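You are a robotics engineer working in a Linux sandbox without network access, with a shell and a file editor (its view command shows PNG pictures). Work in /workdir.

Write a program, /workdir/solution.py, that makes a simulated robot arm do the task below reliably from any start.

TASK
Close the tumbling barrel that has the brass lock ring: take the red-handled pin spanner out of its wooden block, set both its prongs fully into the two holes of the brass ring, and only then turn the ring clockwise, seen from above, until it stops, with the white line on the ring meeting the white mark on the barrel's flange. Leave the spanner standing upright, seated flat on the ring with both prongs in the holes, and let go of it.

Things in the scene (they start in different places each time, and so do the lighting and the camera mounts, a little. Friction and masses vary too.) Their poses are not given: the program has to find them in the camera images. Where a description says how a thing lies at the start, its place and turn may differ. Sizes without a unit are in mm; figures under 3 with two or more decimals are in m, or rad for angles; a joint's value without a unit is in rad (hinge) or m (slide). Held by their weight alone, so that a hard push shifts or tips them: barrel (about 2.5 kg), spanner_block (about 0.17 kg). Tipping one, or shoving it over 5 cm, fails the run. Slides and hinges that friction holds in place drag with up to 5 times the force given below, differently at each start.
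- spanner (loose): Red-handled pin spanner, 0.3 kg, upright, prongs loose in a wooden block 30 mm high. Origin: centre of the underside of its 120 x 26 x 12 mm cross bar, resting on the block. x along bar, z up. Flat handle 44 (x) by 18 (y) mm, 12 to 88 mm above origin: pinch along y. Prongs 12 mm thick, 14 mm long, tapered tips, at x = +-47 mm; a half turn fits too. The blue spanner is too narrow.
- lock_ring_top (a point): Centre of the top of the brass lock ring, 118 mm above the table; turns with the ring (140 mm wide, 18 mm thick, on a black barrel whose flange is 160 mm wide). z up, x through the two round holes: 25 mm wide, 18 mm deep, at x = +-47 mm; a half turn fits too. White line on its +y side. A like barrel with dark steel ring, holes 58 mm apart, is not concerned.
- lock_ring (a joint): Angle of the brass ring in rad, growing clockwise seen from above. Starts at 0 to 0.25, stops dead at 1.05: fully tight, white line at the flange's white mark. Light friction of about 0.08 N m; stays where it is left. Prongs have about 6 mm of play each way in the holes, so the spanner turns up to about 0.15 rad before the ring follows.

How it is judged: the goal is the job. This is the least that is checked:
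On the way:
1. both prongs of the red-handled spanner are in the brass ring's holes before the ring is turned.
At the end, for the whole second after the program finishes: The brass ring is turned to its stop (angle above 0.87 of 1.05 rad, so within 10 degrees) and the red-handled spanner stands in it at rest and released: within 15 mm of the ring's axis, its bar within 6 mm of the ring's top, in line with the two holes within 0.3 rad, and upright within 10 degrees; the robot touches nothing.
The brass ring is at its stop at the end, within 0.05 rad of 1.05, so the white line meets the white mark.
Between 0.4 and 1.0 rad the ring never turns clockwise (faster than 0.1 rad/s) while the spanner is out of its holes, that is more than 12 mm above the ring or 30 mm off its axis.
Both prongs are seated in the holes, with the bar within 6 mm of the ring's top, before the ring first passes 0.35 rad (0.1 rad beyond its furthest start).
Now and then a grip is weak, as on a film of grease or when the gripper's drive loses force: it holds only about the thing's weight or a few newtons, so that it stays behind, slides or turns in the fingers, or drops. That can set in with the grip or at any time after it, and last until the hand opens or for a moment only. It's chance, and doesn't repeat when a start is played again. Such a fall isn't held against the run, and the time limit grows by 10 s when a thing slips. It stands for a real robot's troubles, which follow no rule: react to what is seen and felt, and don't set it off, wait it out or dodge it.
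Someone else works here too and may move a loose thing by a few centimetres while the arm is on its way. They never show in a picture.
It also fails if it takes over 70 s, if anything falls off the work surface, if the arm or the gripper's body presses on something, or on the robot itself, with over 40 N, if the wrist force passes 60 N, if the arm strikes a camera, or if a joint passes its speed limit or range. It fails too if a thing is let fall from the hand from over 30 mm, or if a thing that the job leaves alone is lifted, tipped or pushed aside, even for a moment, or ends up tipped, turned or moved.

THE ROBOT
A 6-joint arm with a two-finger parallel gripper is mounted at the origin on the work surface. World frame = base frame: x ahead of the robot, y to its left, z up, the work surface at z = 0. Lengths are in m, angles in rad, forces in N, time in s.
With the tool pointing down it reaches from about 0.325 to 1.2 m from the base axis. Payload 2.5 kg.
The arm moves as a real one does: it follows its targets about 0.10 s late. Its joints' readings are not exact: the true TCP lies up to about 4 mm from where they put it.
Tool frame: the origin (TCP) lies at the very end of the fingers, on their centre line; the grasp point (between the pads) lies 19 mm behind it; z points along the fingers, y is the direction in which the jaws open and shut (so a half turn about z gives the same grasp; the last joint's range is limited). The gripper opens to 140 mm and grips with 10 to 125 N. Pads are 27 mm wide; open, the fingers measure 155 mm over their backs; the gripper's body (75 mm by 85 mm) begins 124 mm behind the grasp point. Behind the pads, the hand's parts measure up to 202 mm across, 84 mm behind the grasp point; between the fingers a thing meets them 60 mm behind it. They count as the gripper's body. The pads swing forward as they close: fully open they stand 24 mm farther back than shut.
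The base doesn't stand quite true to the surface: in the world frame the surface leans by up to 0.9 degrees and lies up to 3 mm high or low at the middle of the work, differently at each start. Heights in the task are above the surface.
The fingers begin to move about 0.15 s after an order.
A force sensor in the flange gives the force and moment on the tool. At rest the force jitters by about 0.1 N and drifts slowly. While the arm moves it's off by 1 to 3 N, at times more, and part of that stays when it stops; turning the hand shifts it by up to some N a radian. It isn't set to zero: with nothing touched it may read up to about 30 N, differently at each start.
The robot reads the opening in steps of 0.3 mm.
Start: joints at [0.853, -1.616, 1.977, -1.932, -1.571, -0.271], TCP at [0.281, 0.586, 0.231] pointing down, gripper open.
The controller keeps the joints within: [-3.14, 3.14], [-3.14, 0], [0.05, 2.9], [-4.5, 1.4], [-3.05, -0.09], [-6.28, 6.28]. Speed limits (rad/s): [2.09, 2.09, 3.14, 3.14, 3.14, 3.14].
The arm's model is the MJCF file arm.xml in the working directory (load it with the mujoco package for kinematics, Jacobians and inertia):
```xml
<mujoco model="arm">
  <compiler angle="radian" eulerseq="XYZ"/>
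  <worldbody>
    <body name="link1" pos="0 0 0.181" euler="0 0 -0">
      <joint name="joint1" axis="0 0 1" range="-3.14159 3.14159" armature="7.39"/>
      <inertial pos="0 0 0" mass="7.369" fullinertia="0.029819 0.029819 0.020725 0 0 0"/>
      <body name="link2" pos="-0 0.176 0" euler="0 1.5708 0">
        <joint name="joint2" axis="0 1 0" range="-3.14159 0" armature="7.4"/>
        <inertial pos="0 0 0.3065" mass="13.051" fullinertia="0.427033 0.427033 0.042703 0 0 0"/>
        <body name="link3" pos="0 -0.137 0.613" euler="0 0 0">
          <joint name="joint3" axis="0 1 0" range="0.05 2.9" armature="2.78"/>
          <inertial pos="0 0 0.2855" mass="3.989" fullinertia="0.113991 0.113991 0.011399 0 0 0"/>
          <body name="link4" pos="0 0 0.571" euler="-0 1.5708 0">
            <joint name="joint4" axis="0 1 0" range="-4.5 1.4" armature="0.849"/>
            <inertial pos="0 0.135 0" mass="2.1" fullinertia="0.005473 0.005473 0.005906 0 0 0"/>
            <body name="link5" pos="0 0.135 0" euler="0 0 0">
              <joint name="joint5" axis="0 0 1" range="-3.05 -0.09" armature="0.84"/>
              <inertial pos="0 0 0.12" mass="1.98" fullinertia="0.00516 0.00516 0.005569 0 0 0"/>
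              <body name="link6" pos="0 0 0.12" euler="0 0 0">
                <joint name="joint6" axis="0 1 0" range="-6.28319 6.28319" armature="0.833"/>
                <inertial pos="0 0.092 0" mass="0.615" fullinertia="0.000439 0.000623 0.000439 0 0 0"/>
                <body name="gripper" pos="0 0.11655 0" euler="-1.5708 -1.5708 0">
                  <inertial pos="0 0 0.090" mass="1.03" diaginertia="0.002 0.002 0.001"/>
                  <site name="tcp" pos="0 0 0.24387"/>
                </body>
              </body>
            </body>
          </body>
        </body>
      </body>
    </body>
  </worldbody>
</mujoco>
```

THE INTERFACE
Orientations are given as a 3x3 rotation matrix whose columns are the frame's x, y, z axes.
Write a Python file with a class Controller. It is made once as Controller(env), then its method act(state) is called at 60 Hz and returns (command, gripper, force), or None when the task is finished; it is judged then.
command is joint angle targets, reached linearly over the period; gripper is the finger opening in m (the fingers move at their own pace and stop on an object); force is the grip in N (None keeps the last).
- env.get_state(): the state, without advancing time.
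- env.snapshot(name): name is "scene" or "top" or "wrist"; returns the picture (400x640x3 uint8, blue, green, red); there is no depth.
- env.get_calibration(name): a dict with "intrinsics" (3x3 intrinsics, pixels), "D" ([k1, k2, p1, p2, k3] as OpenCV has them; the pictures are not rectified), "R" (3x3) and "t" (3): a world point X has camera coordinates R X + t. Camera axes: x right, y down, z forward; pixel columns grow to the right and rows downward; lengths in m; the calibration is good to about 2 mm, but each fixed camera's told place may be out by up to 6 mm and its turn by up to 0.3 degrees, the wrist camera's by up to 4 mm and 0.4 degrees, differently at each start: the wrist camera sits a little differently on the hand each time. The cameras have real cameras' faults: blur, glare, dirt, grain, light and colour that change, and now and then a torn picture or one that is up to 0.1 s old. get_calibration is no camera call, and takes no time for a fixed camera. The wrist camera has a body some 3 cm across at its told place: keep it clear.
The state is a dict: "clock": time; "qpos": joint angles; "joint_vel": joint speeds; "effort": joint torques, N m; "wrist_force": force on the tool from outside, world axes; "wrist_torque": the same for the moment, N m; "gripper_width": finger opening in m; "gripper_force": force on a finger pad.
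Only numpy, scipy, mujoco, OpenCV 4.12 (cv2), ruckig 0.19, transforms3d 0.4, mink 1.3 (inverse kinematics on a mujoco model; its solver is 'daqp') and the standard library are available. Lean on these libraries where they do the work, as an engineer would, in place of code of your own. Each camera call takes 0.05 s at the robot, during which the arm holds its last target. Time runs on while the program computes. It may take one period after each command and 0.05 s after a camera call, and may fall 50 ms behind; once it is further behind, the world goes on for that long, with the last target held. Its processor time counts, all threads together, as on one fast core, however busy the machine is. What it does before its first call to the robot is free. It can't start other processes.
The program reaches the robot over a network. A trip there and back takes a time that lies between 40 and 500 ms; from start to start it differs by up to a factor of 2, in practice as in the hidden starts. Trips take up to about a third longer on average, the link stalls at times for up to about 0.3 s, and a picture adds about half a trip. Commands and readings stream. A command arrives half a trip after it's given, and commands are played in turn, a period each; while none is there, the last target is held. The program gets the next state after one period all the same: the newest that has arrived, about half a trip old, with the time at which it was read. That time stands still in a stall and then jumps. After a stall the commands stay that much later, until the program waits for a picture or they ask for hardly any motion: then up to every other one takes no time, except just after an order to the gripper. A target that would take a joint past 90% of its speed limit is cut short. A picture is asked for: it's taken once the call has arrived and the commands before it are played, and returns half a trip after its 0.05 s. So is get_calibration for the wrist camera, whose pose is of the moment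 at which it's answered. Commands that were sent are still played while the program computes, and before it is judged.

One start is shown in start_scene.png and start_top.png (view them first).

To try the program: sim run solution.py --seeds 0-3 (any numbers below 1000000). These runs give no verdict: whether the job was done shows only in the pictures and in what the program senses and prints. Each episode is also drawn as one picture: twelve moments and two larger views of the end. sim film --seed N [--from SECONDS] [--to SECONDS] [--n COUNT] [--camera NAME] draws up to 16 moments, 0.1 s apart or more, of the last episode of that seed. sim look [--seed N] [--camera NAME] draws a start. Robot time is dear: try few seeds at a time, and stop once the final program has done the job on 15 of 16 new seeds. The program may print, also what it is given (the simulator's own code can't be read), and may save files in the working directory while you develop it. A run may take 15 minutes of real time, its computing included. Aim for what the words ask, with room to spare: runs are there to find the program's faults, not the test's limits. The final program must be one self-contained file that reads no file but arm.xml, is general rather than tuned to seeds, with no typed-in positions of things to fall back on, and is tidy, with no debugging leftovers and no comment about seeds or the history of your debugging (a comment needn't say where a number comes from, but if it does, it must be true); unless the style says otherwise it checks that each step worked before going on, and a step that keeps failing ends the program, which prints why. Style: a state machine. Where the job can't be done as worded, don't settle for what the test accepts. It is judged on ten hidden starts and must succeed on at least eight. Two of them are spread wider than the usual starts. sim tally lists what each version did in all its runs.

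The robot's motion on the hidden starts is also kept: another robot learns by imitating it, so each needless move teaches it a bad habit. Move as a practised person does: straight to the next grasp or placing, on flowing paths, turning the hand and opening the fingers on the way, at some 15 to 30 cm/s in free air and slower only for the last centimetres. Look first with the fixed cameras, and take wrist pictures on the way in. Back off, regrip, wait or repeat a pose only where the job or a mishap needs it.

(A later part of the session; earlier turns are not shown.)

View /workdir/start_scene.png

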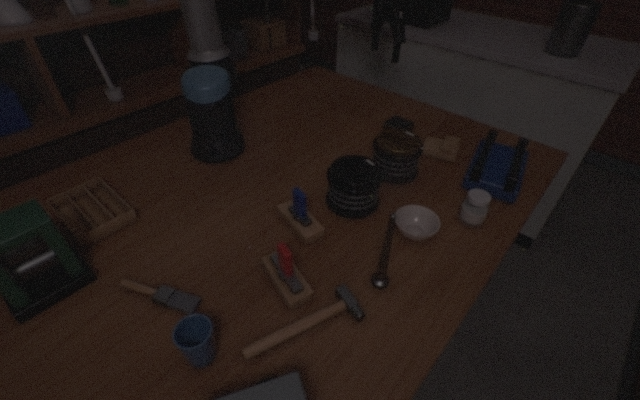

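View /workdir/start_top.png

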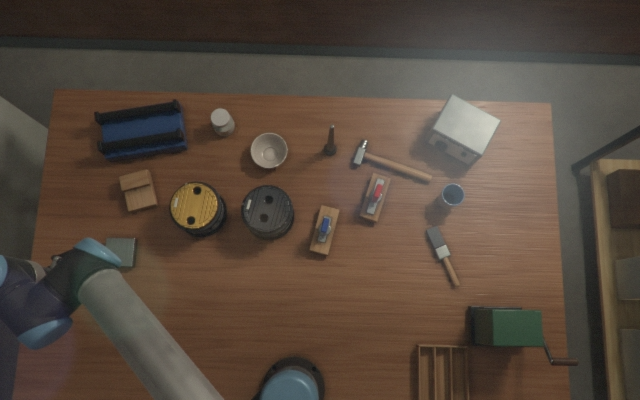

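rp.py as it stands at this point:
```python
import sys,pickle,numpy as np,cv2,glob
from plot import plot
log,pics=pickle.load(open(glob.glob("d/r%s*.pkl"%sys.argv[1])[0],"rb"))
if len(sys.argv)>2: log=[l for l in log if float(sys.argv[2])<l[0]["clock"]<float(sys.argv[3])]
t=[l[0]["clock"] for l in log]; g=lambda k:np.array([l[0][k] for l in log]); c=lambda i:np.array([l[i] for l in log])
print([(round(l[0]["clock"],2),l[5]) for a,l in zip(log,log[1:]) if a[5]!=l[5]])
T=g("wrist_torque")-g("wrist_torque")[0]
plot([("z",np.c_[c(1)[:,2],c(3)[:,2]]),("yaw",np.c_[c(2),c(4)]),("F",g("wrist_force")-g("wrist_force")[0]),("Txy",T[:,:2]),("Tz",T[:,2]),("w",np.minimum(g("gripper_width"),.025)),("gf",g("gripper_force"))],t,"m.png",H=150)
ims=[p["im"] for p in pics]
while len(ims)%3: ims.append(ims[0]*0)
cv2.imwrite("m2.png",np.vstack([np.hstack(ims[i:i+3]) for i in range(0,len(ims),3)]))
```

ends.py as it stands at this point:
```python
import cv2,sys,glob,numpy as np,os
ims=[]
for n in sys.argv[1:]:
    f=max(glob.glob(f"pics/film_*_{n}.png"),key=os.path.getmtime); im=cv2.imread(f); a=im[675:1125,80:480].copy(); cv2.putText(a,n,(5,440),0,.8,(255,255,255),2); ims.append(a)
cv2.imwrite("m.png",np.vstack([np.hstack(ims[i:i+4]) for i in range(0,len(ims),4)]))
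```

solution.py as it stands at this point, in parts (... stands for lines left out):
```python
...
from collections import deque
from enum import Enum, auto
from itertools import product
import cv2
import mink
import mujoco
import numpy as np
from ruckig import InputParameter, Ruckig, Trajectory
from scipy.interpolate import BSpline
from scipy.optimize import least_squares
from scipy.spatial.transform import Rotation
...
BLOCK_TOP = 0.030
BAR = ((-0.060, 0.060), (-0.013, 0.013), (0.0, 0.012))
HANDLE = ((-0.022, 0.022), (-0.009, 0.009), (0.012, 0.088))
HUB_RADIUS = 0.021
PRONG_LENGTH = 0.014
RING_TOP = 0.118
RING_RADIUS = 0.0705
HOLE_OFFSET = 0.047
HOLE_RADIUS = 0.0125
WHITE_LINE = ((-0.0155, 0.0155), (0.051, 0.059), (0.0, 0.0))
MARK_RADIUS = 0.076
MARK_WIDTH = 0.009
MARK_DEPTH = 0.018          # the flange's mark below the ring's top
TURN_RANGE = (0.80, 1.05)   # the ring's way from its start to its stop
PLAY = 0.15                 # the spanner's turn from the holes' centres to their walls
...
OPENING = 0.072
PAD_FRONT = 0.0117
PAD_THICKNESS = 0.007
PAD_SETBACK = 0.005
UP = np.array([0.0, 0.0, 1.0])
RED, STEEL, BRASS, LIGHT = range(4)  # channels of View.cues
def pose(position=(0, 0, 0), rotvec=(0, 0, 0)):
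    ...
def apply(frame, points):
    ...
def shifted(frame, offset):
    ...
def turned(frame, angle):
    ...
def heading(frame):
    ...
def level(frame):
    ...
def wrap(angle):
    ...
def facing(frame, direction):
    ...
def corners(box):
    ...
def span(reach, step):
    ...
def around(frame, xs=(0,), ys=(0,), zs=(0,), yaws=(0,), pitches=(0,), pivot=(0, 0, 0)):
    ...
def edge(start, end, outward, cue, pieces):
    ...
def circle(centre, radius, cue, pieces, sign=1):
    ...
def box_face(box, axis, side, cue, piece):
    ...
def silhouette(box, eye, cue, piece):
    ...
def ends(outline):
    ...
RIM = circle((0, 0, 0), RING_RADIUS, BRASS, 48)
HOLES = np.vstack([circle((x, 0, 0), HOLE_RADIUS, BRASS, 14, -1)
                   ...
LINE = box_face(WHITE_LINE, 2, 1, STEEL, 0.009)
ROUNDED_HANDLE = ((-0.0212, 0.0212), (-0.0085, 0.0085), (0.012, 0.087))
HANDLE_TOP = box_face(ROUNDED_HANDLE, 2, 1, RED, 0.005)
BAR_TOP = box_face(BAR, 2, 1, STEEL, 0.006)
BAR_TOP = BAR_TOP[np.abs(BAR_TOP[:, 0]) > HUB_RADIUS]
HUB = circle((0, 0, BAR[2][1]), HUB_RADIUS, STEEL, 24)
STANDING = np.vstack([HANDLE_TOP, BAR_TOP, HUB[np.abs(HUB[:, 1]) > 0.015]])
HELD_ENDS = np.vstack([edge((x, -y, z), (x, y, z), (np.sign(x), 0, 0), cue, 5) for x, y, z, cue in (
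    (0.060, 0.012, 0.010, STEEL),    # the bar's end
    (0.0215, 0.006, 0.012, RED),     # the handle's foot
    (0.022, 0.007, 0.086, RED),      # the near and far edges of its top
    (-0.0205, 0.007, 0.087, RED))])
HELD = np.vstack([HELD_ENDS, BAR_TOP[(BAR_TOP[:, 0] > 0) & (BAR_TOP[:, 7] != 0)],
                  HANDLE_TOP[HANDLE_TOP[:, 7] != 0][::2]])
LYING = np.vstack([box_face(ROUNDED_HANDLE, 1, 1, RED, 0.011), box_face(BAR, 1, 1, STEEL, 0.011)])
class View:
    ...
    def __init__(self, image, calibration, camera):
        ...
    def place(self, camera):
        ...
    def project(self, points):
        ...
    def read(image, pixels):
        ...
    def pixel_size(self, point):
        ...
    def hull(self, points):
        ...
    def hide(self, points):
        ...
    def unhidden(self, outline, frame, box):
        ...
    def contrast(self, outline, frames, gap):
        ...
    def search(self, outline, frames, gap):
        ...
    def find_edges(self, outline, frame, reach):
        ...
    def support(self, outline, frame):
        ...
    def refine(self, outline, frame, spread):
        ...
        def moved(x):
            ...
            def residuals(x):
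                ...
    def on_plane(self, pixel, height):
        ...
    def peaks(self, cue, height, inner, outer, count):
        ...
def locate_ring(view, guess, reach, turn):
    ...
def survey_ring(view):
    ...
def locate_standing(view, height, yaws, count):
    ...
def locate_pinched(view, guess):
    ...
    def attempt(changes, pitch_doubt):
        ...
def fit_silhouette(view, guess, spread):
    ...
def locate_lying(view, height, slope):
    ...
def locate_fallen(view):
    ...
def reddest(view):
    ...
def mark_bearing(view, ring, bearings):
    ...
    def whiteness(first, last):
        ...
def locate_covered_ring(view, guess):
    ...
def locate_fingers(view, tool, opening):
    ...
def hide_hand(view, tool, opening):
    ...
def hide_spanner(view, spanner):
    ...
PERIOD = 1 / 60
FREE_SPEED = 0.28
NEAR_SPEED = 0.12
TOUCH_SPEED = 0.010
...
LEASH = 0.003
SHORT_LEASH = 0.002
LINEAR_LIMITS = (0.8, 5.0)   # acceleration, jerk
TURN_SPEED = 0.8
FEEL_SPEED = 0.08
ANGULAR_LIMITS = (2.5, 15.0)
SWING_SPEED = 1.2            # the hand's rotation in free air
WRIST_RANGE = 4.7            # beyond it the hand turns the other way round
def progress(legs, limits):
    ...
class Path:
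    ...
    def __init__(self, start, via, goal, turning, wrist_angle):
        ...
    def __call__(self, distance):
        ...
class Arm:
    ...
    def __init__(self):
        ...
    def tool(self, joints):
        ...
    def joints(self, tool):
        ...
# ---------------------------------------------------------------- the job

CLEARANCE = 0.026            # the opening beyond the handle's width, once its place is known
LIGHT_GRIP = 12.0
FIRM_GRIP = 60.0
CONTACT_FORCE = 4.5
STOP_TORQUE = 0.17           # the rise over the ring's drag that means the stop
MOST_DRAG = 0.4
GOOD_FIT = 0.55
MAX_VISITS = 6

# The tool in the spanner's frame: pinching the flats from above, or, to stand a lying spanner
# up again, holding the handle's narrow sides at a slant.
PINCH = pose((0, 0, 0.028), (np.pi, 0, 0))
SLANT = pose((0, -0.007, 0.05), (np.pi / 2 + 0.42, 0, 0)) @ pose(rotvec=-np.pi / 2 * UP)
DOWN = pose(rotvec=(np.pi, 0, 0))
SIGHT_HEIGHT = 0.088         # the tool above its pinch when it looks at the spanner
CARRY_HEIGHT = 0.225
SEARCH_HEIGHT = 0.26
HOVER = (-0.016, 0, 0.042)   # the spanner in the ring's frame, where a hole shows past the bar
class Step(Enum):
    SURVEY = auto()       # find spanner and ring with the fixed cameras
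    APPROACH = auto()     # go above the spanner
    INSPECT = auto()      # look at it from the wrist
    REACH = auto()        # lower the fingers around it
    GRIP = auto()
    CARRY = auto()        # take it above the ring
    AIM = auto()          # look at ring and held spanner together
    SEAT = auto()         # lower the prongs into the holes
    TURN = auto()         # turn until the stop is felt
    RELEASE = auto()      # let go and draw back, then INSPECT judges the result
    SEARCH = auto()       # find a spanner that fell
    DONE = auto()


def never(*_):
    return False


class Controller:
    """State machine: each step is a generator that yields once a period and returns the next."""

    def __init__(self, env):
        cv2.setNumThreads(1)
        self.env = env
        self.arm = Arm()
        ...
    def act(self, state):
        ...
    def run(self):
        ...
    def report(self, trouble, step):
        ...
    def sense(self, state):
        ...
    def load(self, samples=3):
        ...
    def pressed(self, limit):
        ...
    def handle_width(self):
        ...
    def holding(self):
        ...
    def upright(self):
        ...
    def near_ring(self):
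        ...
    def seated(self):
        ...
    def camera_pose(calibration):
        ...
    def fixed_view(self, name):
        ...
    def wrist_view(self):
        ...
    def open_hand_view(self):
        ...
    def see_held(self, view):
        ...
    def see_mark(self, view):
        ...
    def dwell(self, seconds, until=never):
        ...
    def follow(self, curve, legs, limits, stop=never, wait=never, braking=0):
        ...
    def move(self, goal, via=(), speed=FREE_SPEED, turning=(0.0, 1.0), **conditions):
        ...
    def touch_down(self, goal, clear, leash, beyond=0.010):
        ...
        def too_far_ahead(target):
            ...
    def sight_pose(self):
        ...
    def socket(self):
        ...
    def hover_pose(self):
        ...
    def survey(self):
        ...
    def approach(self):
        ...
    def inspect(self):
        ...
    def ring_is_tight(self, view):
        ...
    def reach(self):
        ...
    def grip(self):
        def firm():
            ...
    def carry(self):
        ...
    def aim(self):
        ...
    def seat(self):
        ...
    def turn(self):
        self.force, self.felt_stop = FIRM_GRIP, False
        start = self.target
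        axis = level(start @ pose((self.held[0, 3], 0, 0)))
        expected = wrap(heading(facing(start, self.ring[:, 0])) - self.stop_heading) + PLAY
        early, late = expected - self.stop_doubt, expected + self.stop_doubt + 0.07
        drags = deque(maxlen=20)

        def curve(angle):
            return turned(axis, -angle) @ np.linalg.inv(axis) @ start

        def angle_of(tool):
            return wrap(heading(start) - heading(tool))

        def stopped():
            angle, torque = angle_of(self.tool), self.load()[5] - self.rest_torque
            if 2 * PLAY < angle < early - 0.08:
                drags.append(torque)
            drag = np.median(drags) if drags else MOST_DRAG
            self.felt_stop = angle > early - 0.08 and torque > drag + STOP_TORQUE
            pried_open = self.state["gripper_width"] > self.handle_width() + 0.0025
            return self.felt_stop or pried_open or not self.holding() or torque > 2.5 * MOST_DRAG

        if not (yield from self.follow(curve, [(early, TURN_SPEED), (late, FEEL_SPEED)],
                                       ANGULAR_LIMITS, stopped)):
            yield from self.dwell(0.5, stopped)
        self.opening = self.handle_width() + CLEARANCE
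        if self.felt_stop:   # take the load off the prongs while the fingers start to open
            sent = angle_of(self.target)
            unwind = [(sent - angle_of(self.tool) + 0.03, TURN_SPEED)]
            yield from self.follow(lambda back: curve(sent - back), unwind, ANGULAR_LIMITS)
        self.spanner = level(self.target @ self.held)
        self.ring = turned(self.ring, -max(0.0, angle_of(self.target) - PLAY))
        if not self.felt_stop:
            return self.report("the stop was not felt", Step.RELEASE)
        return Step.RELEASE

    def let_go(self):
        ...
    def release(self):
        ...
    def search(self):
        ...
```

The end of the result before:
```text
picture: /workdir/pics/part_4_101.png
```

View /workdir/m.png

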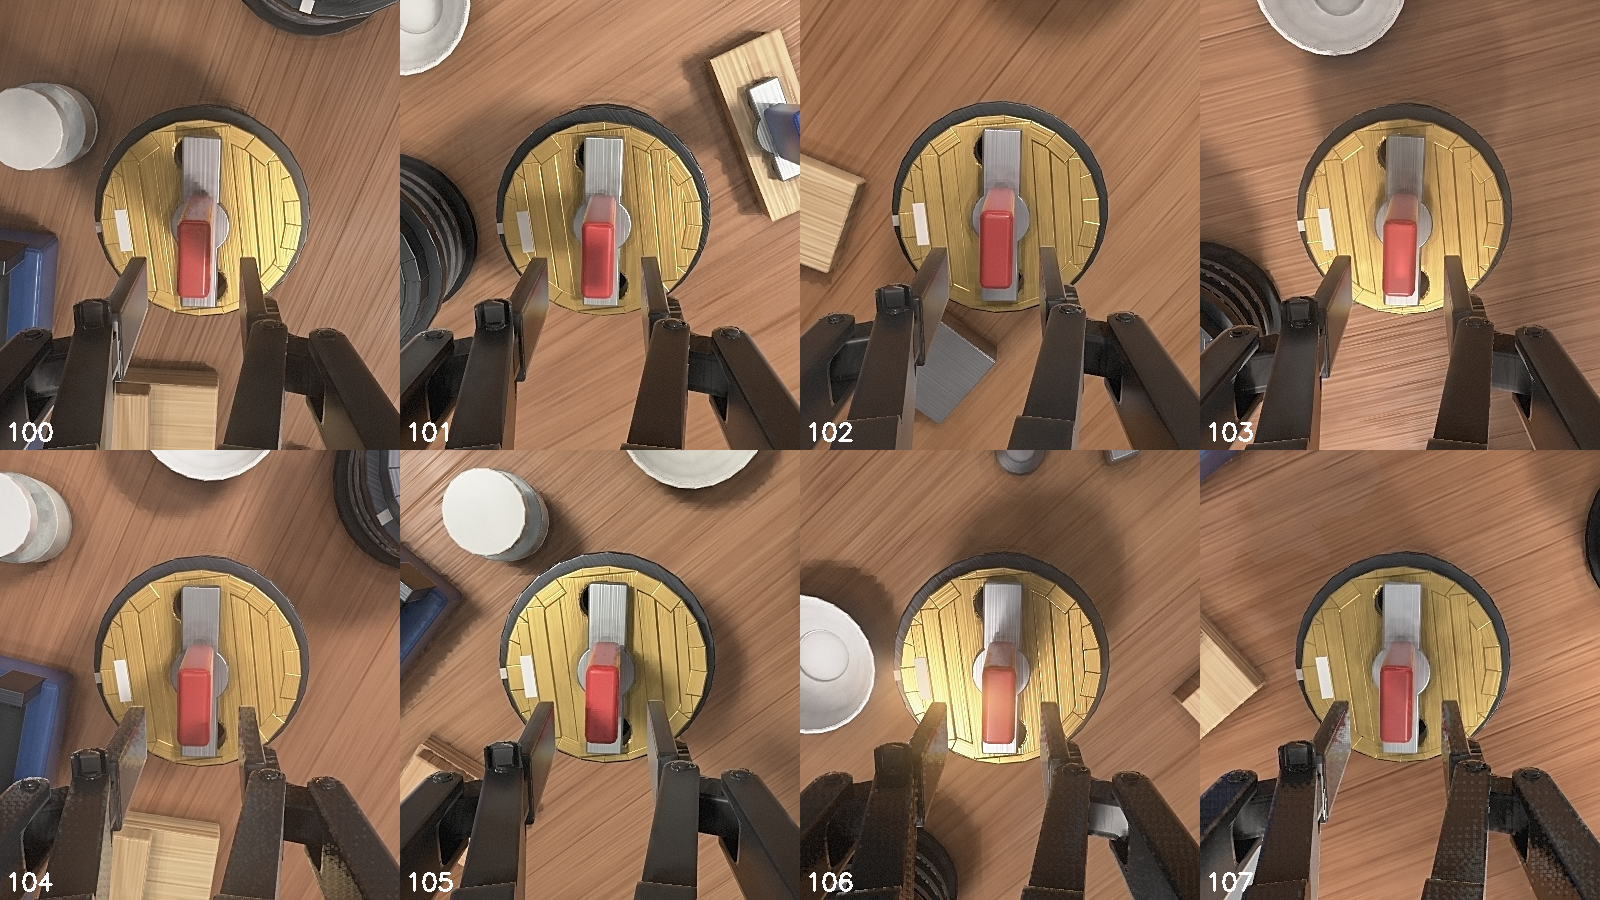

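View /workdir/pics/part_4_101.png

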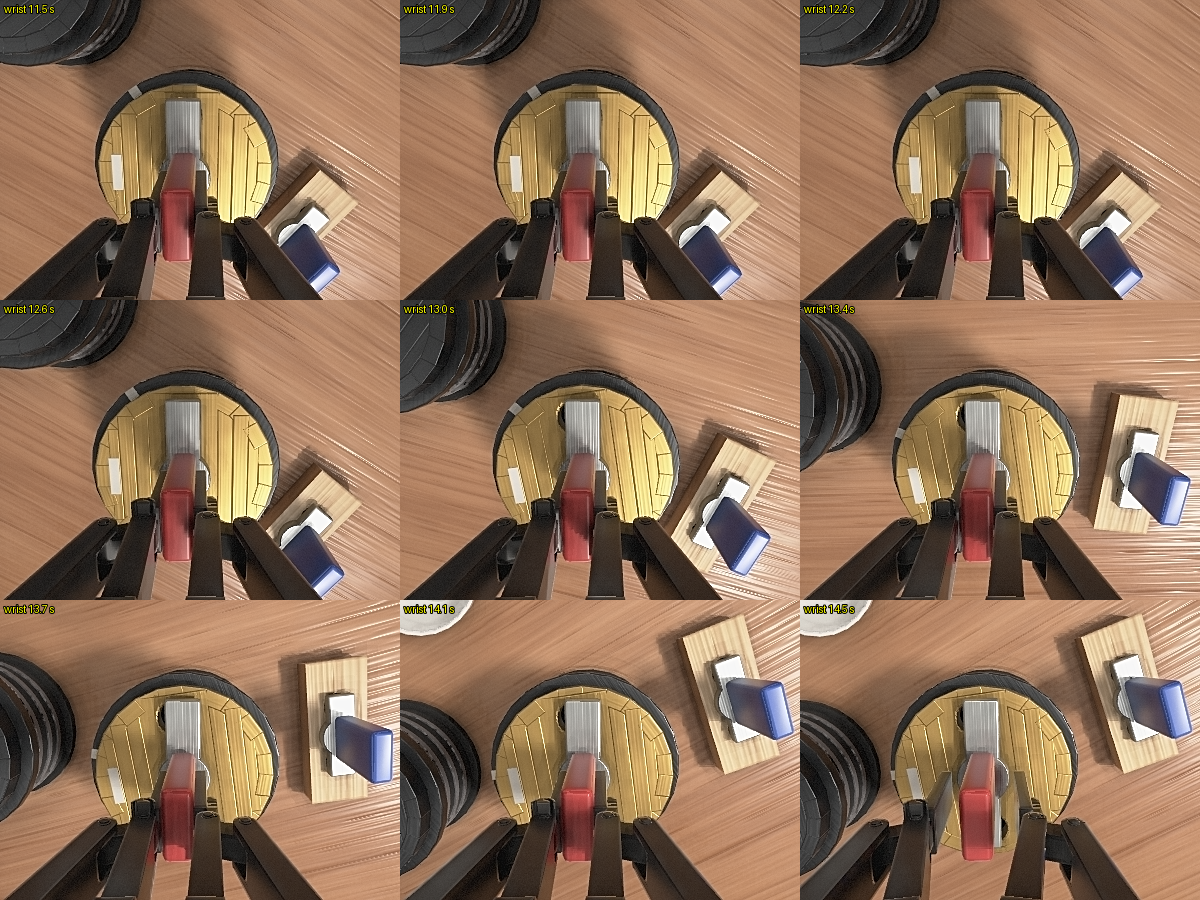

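```bash
cd /workdir; cat solution.py src/dbg.py > dev.py; sim run dev.py --seeds 101 | tee out.txt; python rp.py $(grep -m1 ' id ' out.txt | awk '{print $2}') 9 30
```

View /workdir/m.png

```text
seed 101: ran (21.39 s, 0.22 s of it while the program computed)
  peaks (forces smoothed over 0.04 s; joint_speed as a share of its limit): {'wrist_N': 26.76, 'joint_speed': 0.38}
  printed:
    id 2183427_15227
    13.9 s: the stop was not felt; going to RELEASE.
    20.0 s: ring at its stop, spanner standing in it.
seed 101 drawn, picture: /workdir/pics/film_50_101.png
1 run
[(9.18, 'AIM'), (9.33, 'SEAT'), (12.28, 'TURN'), (13.93, 'RELEASE'), (15.17, 'INSPECT'), (15.31, 'REACH'), (16.58, 'GRIP'), (17.02, 'TURN'), (18.7, 'RELEASE'), (19.55, 'INSPECT')]
```

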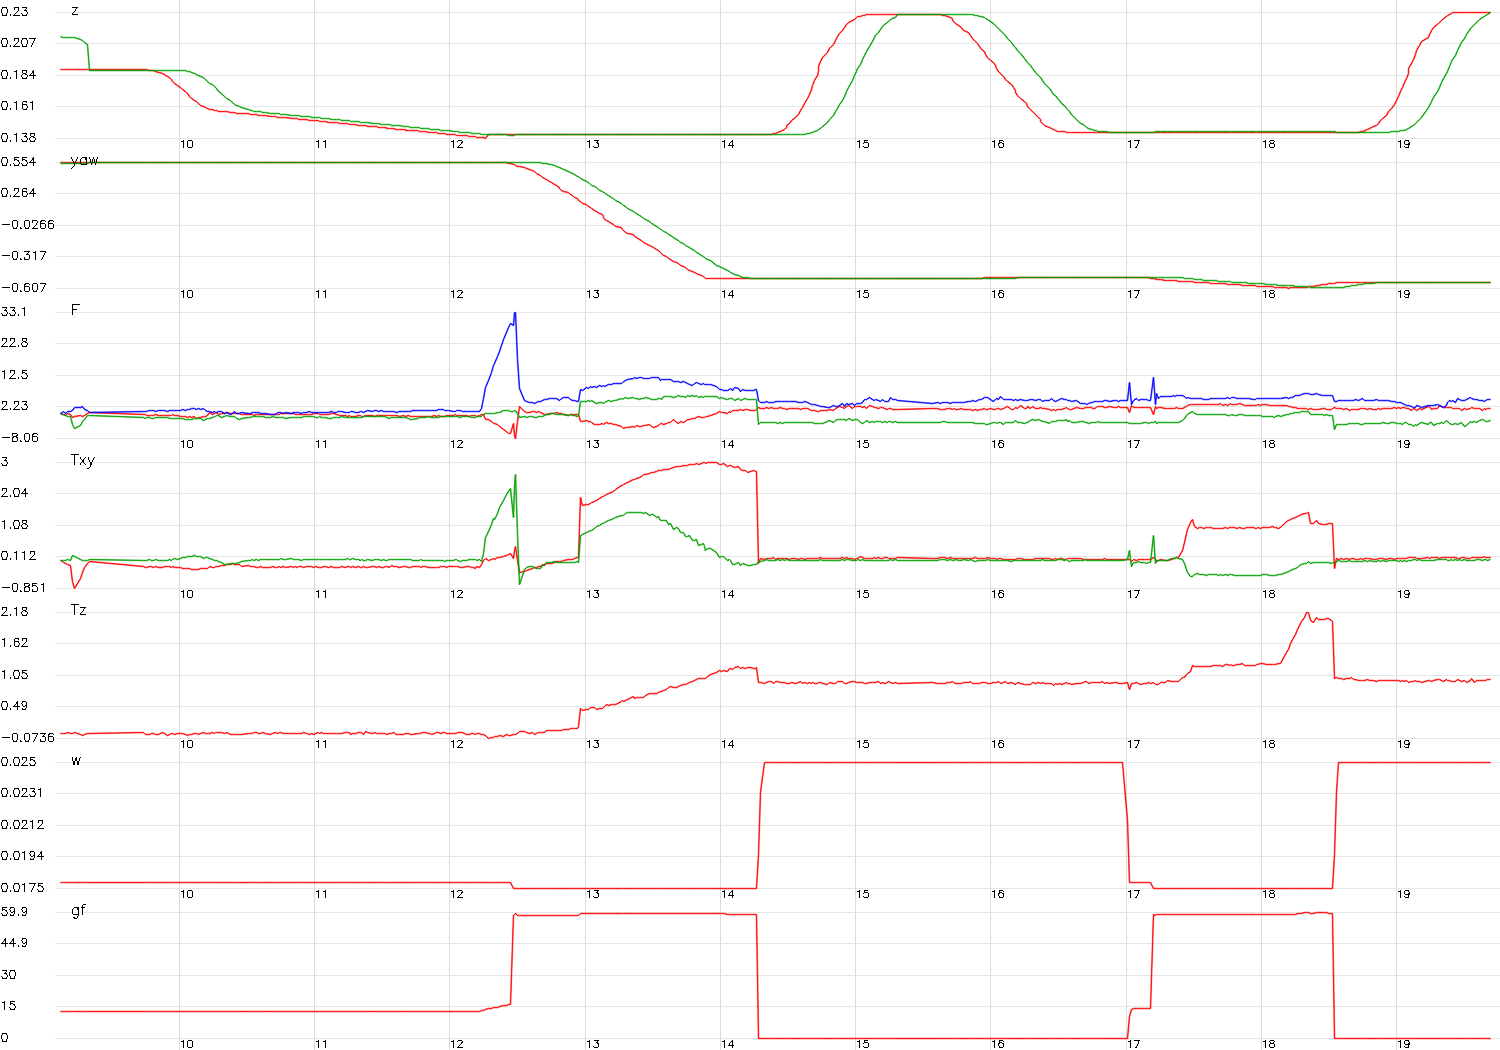

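```bash
cd /workdir; python - <<'E'
s=open("solution.py").read()
def R(a,b):
    global s
    assert s.count(a)==1,a
    s=s.replace(a,b)
R("        drags = deque(maxlen=20)\n","        readings = []\n")
a=s.index("            if 2 * PLAY < angle < early"); b=s.index("        if not (yield from self.follow(curve, [(early")
s=s[:a]+'''            readings.append((angle, torque))
            rise = torque - running_torque(np.array(readings), angle)
            self.felt_stop = angle > early - 0.08 and rise > STOP_TORQUE
            pried_open = self.state["gripper_width"] > self.handle_width() + 0.0025
            return self.felt_stop or rise > JAM_TORQUE or pried_open or not self.holding()

'''+s[b:]
R("MOST_DRAG = 0.4\n","JAM_TORQUE = 0.6\nMOST_DRAG = 0.45\n")
R('''class Controller:''','''def running_torque(readings, angle):
    """The torque a freely turning ring would show at an angle, from (angle, torque) readings.

    The sensor's zero shifts as the hand turns, so this follows the recent trend.
    """
    angles = readings[:, 0]
    recent = readings[(angles > max(2 * PLAY, angle - 0.45)) & (angles < angle - 0.05)]
    if len(recent) < 8 or np.ptp(recent[:, 0]) < 0.12:
        return MOST_DRAG
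    return np.polyval(np.polyfit(*recent.T, 1), angle)


class Controller:''')
open("solution.py","w").write(s)
E
python - <<'E'
exec(open("solution.py").read())
import glob,pickle,itertools
for f in sorted(glob.glob("d/r*.pkl")):
    log,_=pickle.load(open(f,"rb")); T=np.array([l[0]["wrist_torque"][2] for l in log]); i=0
    for k,g in itertools.groupby(log,key=lambda l:l[5]):
        g=list(g)
        if k=="SEAT": rest=T[i-3:i+2].mean()
        if k=="GRIP": rest=T[i-3:i+2].mean()
        if k=="TURN":
            rd=[];rs=[]
            for j,l in enumerate(g):
                a=wrap(g[0][2]-l[4]); t=T[i+j-2:i+j+1].mean()-rest; rd.append((a,t)); rs.append(t-running_torque(np.array(rd),a))
            rd=np.array(rd);rs=np.array(rs); hit=np.argmax(rs>STOP_TORQUE) if (rs>STOP_TORQUE).any() else -1
            pre=rs[rd[:,0]<rd[hit,0]-.025]; pre=pre[:hit] if hit>0 else pre
            print(f[3:10],"max angle %.3f  hit %.3f  worst before %.2f  peak %.2f"%(rd[:,0].max(),rd[hit,0] if hit>=0 else np.nan,pre.max(),rs.max()))
        i+=len(g)
E
```

```text
2167854 max angle 1.224  hit 1.157  worst before 0.04  peak 0.62
2167855 max angle 1.266  hit 1.205  worst before 0.15  peak 0.52
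2167856 max angle 1.201  hit 1.168  worst before 0.02  peak 0.66
2167856 max angle 1.122  hit 1.072  worst before 0.02  peak 0.77
2170549 max angle 1.099  hit 1.077  worst before 0.02  peak 0.28
2170549 max angle 1.172  hit 1.141  worst before 0.14  peak 0.38
2170550 max angle 0.980  hit 0.954  worst before 0.02  peak 0.80
2170550 max angle 1.099  hit 1.076  worst before 0.01  peak 0.62
2170761 max angle 1.244  hit 1.216  worst before 0.07  peak 0.41
2170776 max angle 1.110  hit 1.071  worst before 0.01  peak 0.75
2170790 max angle 1.192  hit 1.172  worst before 0.02  peak 0.71
2170803 max angle 1.196  hit 1.159  worst before 0.05  peak 0.61
2176056 max angle 1.020  hit 0.975  worst before -0.00  peak 0.50
2176057 max angle 1.065  hit 1.044  worst before 0.01  peak 0.67
2176057 max angle 1.081  hit 1.064  worst before 0.01  peak 0.62
2176060 max angle 1.091  hit 1.068  worst before 0.02  peak 0.58
2177422 max angle 1.152  hit 1.125  worst before 0.01  peak 0.62
2179259 max angle 1.124  hit 1.099  worst before 0.02  peak 1.02
2180425 max angle 0.974  hit 0.946  worst before 0.03  peak 0.42
2180669 max angle 1.060  hit 1.039  worst before 0.02  peak 1.03
2180949 max angle 1.093  hit 1.072  worst before 0.02  peak 0.69
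2181254 max angle 0.665  hit 0.572  worst before 0.08  peak 0.58
2181254 max angle 0.666  hit 0.645  worst before -0.00  peak 0.55
2183427 max angle 0.898  hit 0.458  worst before 0.15  peak 0.20
2183427 max angle 0.099  hit 0.081  worst before -0.11  peak 0.82
```

```bash
cd /workdir; sim run solution.py --seeds 200-203 | grep -v picture; sim run solution.py --seeds 204-207 | grep -v picture; python ends.py 200 201 202 203 204 205 206 207
```

View /workdir/m.png

```text
seed 200: ran (17.56 s, 0.16 s of it while the program computed)
  peaks (forces smoothed over 0.04 s; joint_speed as a share of its limit): {'wrist_N': 28.64, 'joint_speed': 0.34}
  printed:
    16.2 s: ring at its stop, spanner standing in it.
seed 201: ran (15.85 s, 0.17 s of it while the program computed)
  peaks (forces smoothed over 0.04 s; joint_speed as a share of its limit): {'wrist_N': 17.24, 'joint_speed': 0.31}
  printed:
    14.5 s: ring at its stop, spanner standing in it.
seed 202: ran (18.9 s, 0.23 s of it while the program computed)
  peaks (forces smoothed over 0.04 s; joint_speed as a share of its limit): {'wrist_N': 24.26, 'joint_speed': 0.31}
  printed:
    17.5 s: ring at its stop, spanner standing in it.
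seed 203: ran (19.7 s, 0.17 s of it while the program computed)
  peaks (forces smoothed over 0.04 s; joint_speed as a share of its limit): {'wrist_N': 22.0, 'joint_speed': 0.33}; upsets: ['barrel was moved 23 mm at 9.4 s']
  printed:
    11.3 s: the prongs missed the holes; going to AIM.
    18.4 s: ring at its stop, spanner standing in it.
4 run
seed 204: ran (17.12 s, 0.06 s of it while the program computed)
  peaks (forces smoothed over 0.04 s; joint_speed as a share of its limit): {'wrist_N': 28.64, 'joint_speed': 0.26}
  printed:
    15.8 s: ring at its stop, spanner standing in it.
seed 205: ran (16.19 s, 0.15 s of it while the program computed)
  peaks (forces smoothed over 0.04 s; joint_speed as a share of its limit): {'wrist_N': 22.4, 'joint_speed': 0.26}; upsets: ['barrel was moved 21 mm at 7.5 s']
  printed:
    14.8 s: ring at its stop, spanner standing in it.
seed 206: ran (20.42 s, 0.07 s of it while the program computed)
  peaks (forces smoothed over 0.04 s; joint_speed as a share of its limit): {'wrist_N': 27.75, 'joint_speed': 0.32}; upsets: ['barrel was moved 22 mm at 9.5 s']
  printed:
    11.0 s: the prongs missed the holes; going to AIM.
    19.0 s: ring at its stop, spanner standing in it.
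seed 207: ran (22.57 s, 0.07 s of it while the program computed)
  peaks (forces smoothed over 0.04 s; joint_speed as a share of its limit): {'wrist_N': 23.79, 'joint_speed': 0.37}; upsets: ['barrel was moved 16 mm at 12.7 s']
  printed:
    7.2 s: the spanner slipped out; going to APPROACH.
    21.2 s: ring at its stop, spanner standing in it.
4 run
```

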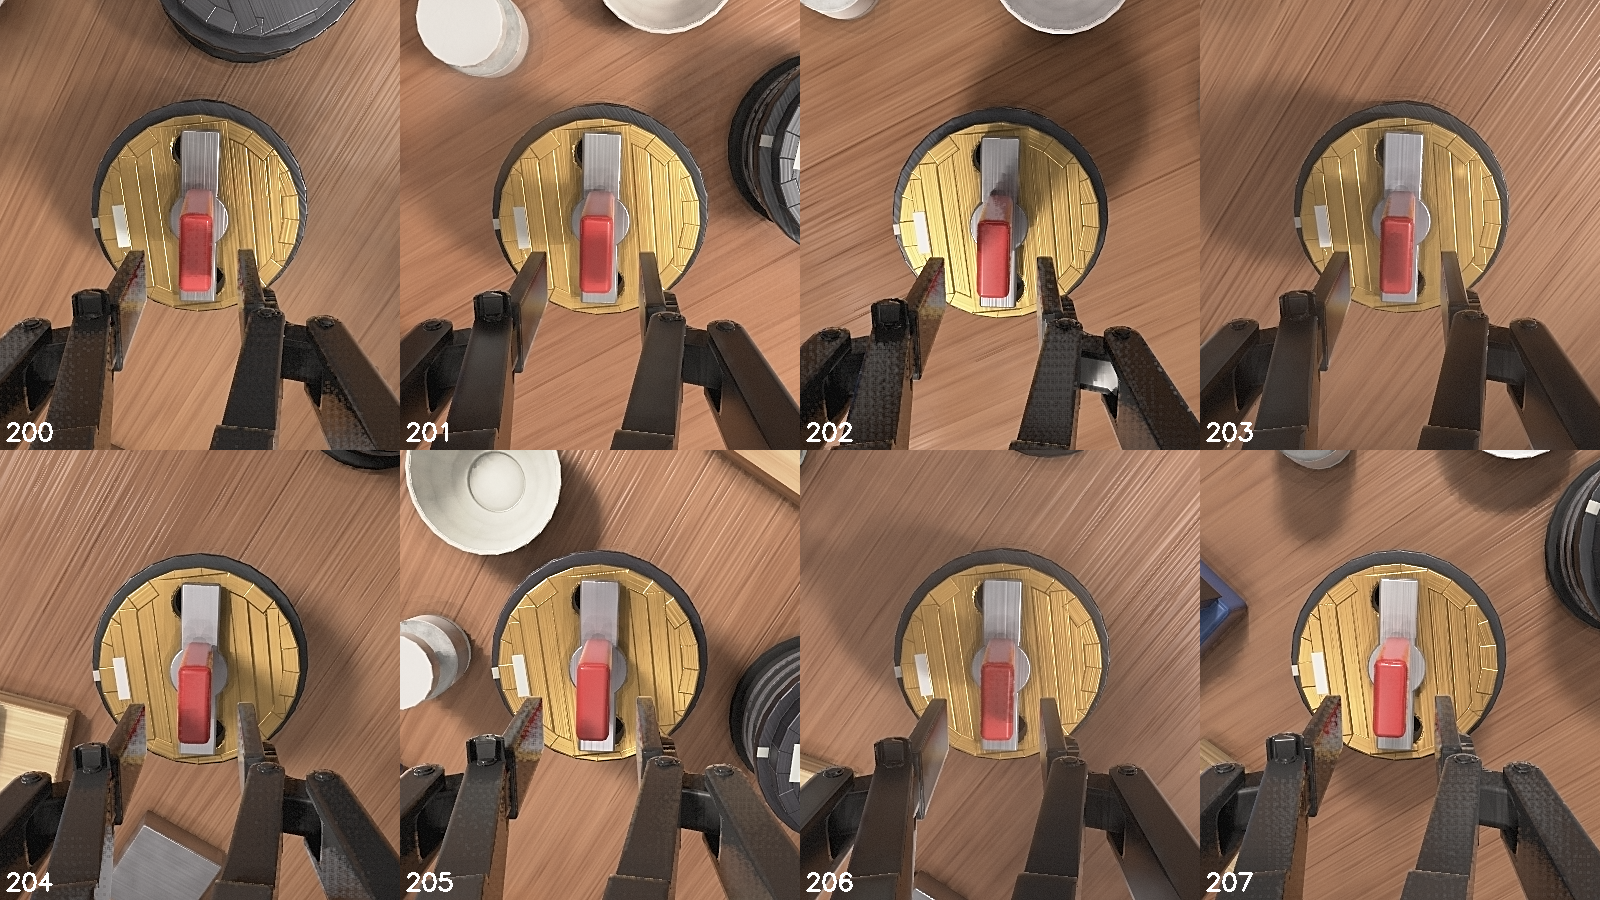

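```bash
cd /workdir; sim film --seed 206 --from 8.6 --to 10.1 --n 16 --camera wrist;  sim film --seed 203 --from 8.6 --to 10.1 --n 16 --camera wrist
```

View /workdir/pics/part_5_206.png

View /workdir/pics/part_6_203.png

```text
picture: /workdir/pics/part_5_206.png
picture: /workdir/pics/part_6_203.png
```

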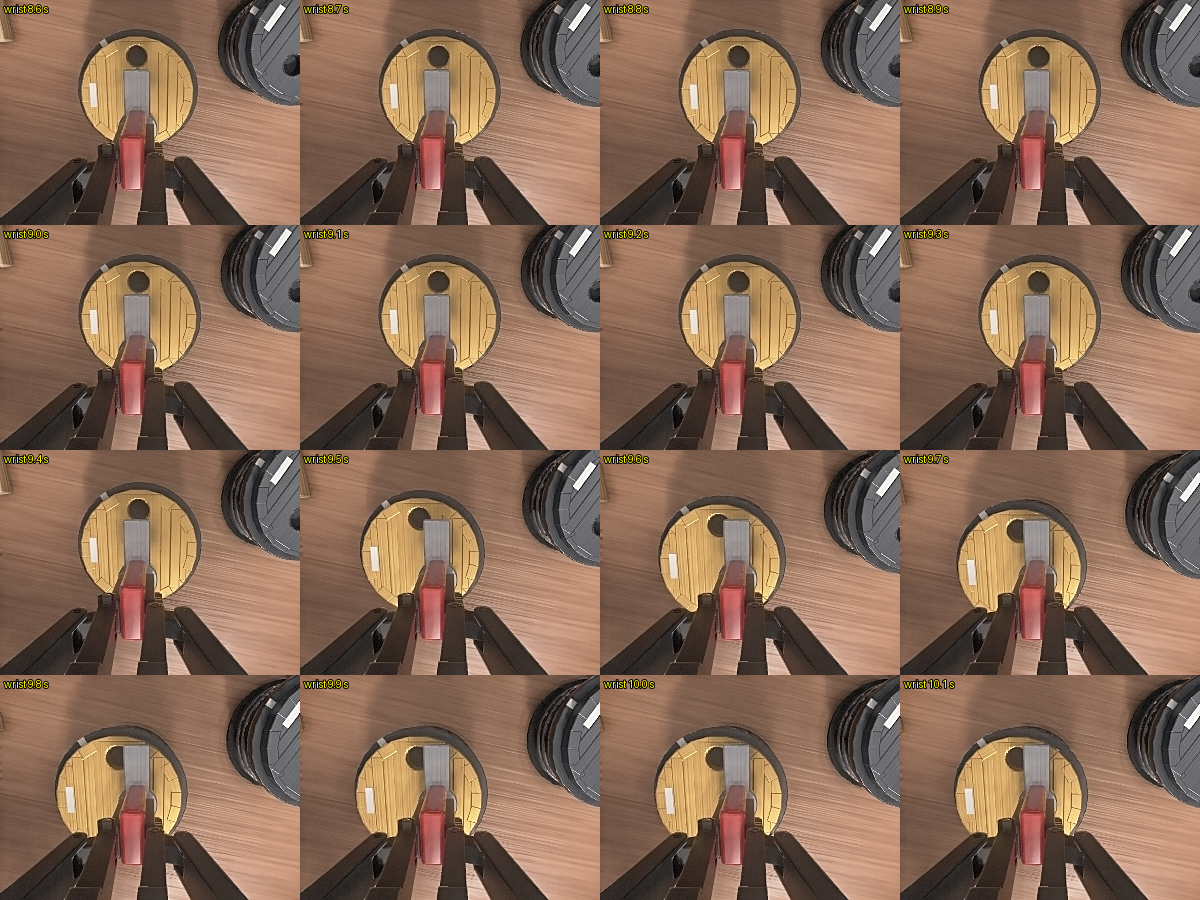

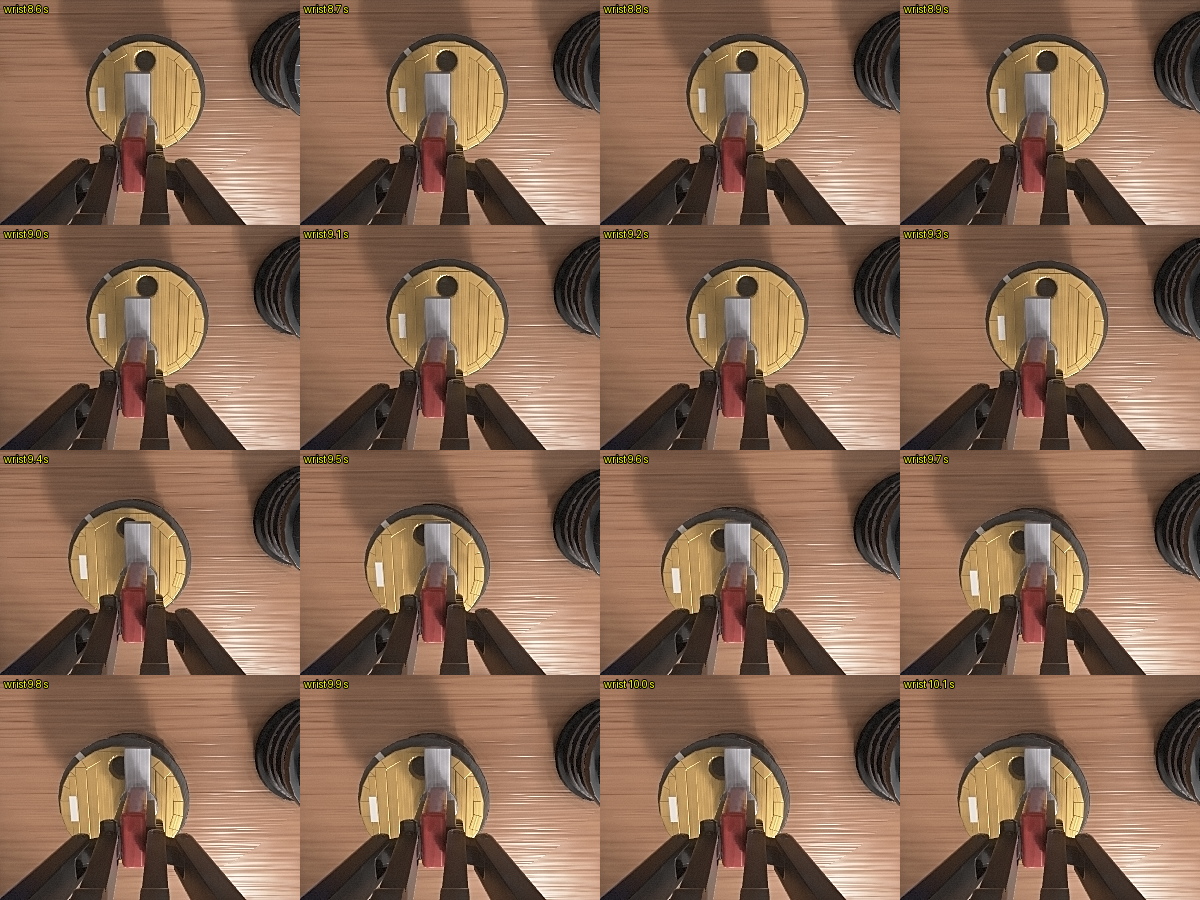

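```bash
cd /workdir; sim run solution.py --seeds 208-211 | grep -v picture; sim run solution.py --seeds 212-215 | grep -v picture; python ends.py 208 209 210 211 212 213 214 215
```

View /workdir/m.png

```text
seed 208: ran (17.48 s, 0.07 s of it while the program computed)
  peaks (forces smoothed over 0.04 s; joint_speed as a share of its limit): {'wrist_N': 25.06, 'joint_speed': 0.29}
  printed:
    16.1 s: ring at its stop, spanner standing in it.
seed 209: ran (17.89 s, 0.21 s of it while the program computed)
  peaks (forces smoothed over 0.04 s; joint_speed as a share of its limit): {'wrist_N': 30.75, 'joint_speed': 0.29}
  printed:
    16.4 s: ring at its stop, spanner standing in it.
seed 210: ran (16.87 s, 0.07 s of it while the program computed)
  peaks (forces smoothed over 0.04 s; joint_speed as a share of its limit): {'wrist_N': 25.64, 'joint_speed': 0.33}; upsets: ['barrel was moved 23 mm at 5.2 s']
  printed:
    8.4 s: the ring's holes are not seen clearly; going to AIM.
    15.5 s: ring at its stop, spanner standing in it.
seed 211: ran (19.77 s, 0.07 s of it while the program computed)
  peaks (forces smoothed over 0.04 s; joint_speed as a share of its limit): {'wrist_N': 26.41, 'joint_speed': 0.28}; upsets: ['barrel was moved 22 mm at 8.7 s']
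  printed:
    18.4 s: ring at its stop, spanner standing in it.
4 run
seed 212: ran (16.25 s, 0.15 s of it while the program computed)
  peaks (forces smoothed over 0.04 s; joint_speed as a share of its limit): {'wrist_N': 24.13, 'joint_speed': 0.3}
  printed:
    14.9 s: ring at its stop, spanner standing in it.
seed 213: ran (16.08 s, 0.06 s of it while the program computed)
  peaks (forces smoothed over 0.04 s; joint_speed as a share of its limit): {'wrist_N': 25.68, 'joint_speed': 0.31}
  printed:
    14.7 s: ring at its stop, spanner standing in it.
seed 214: ran (16.18 s, 0.16 s of it while the program computed)
  peaks (forces smoothed over 0.04 s; joint_speed as a share of its limit): {'wrist_N': 25.24, 'joint_speed': 0.26}; upsets: ['barrel was moved 24 mm at 2.7 s']
  printed:
    14.8 s: ring at its stop, spanner standing in it.
seed 215: ran (17.89 s, 0.16 s of it while the program computed)
  peaks (forces smoothed over 0.04 s; joint_speed as a share of its limit): {'wrist_N': 25.52, 'joint_speed': 0.36}; upsets: ['barrel was moved 25 mm at 8.0 s']
  printed:
    16.5 s: ring at its stop, spanner standing in it.
4 run
```

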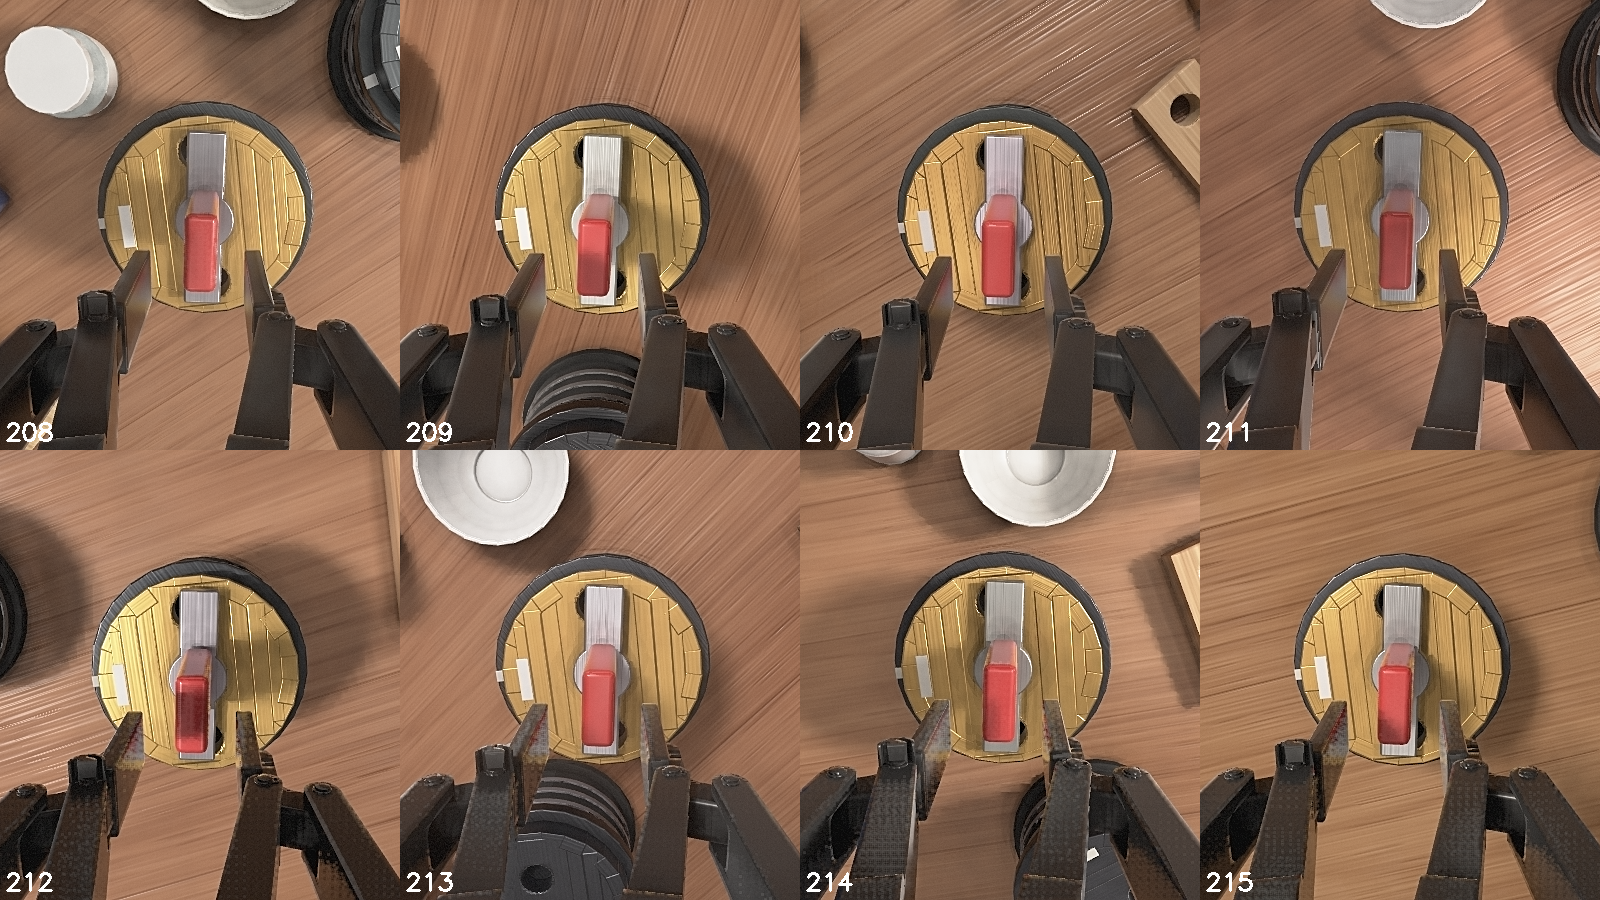

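```bash
cd /workdir; sim tally solution.py; grep -nE "note|seed|pickle|open\(" solution.py; wc -l solution.py; cp $(ls -t pics/film_*_207.png | head -1) m.png
```

View /workdir/m.png

```text
versions 1-4: 13 runs
version 5, devdrop.py: 6 runs, on seeds 8-13; peak wrist force 5 N, highest fall 133 mm, largest shift of a thing to be left alone 17 mm
version 6, dev.py: 8 runs, on seeds 14-21; peak wrist force 40 N, highest fall 0 mm, largest shift of a thing to be left alone 0 mm
version 7, dev.py: 4 runs, on seeds 22-25; peak wrist force 28 N, highest fall 0 mm, largest shift of a thing to be left alone 2 mm
version 8, devdrop.py: 4 runs, on seeds 26-29; peak wrist force 45 N, highest fall 158 mm, largest shift of a thing to be left alone 5 mm
version 9, devdrop.py: 2 runs, on seeds 28-29; peak wrist force 66 N, highest fall 148 mm, largest shift of a thing to be left alone 6 mm
version 10, dev_miss.py: 1 runs, on seeds 30; peak wrist force 28 N, highest fall 0 mm, largest shift of a thing to be left alone 0 mm
version 11, dev_slide.py: 1 runs, on seeds 31; peak wrist force 27 N, highest fall 0 mm, largest shift of a thing to be left alone 0 mm
version 12, dev_pitch.py: 1 runs, on seeds 32; peak wrist force 17 N, highest fall 0 mm, largest shift of a thing to be left alone 0 mm
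version 13, dev_turn.py: 1 runs, on seeds 33; peak wrist force 18 N, highest fall 0 mm, largest shift of a thing to be left alone 0 mm
version 14, solution.py: 8 runs, on seeds 100-107; peak wrist force 27 N, highest fall 0 mm, largest shift of a thing to be left alone 0 mm
version 15, dev.py: 1 runs, on seeds 101; peak wrist force 27 N, highest fall 0 mm, largest shift of a thing to be left alone 0 mm
version 16, solution.py as it stands: 16 runs, on seeds 200-215; peak wrist force 31 N, highest fall 0 mm, largest shift of a thing to be left alone 0 mm
1022 solution.py
```

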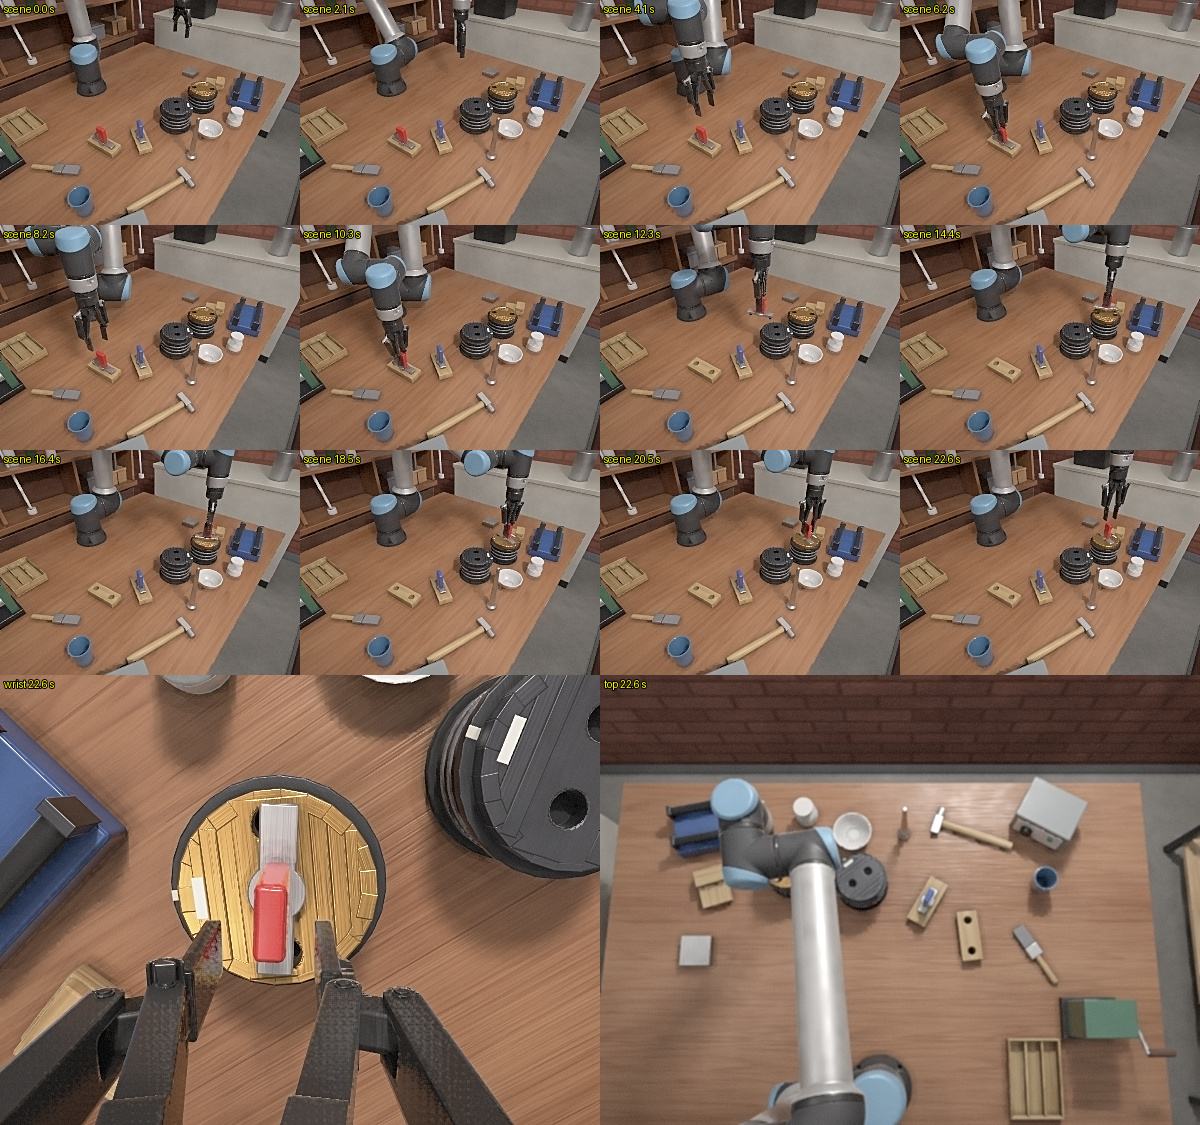

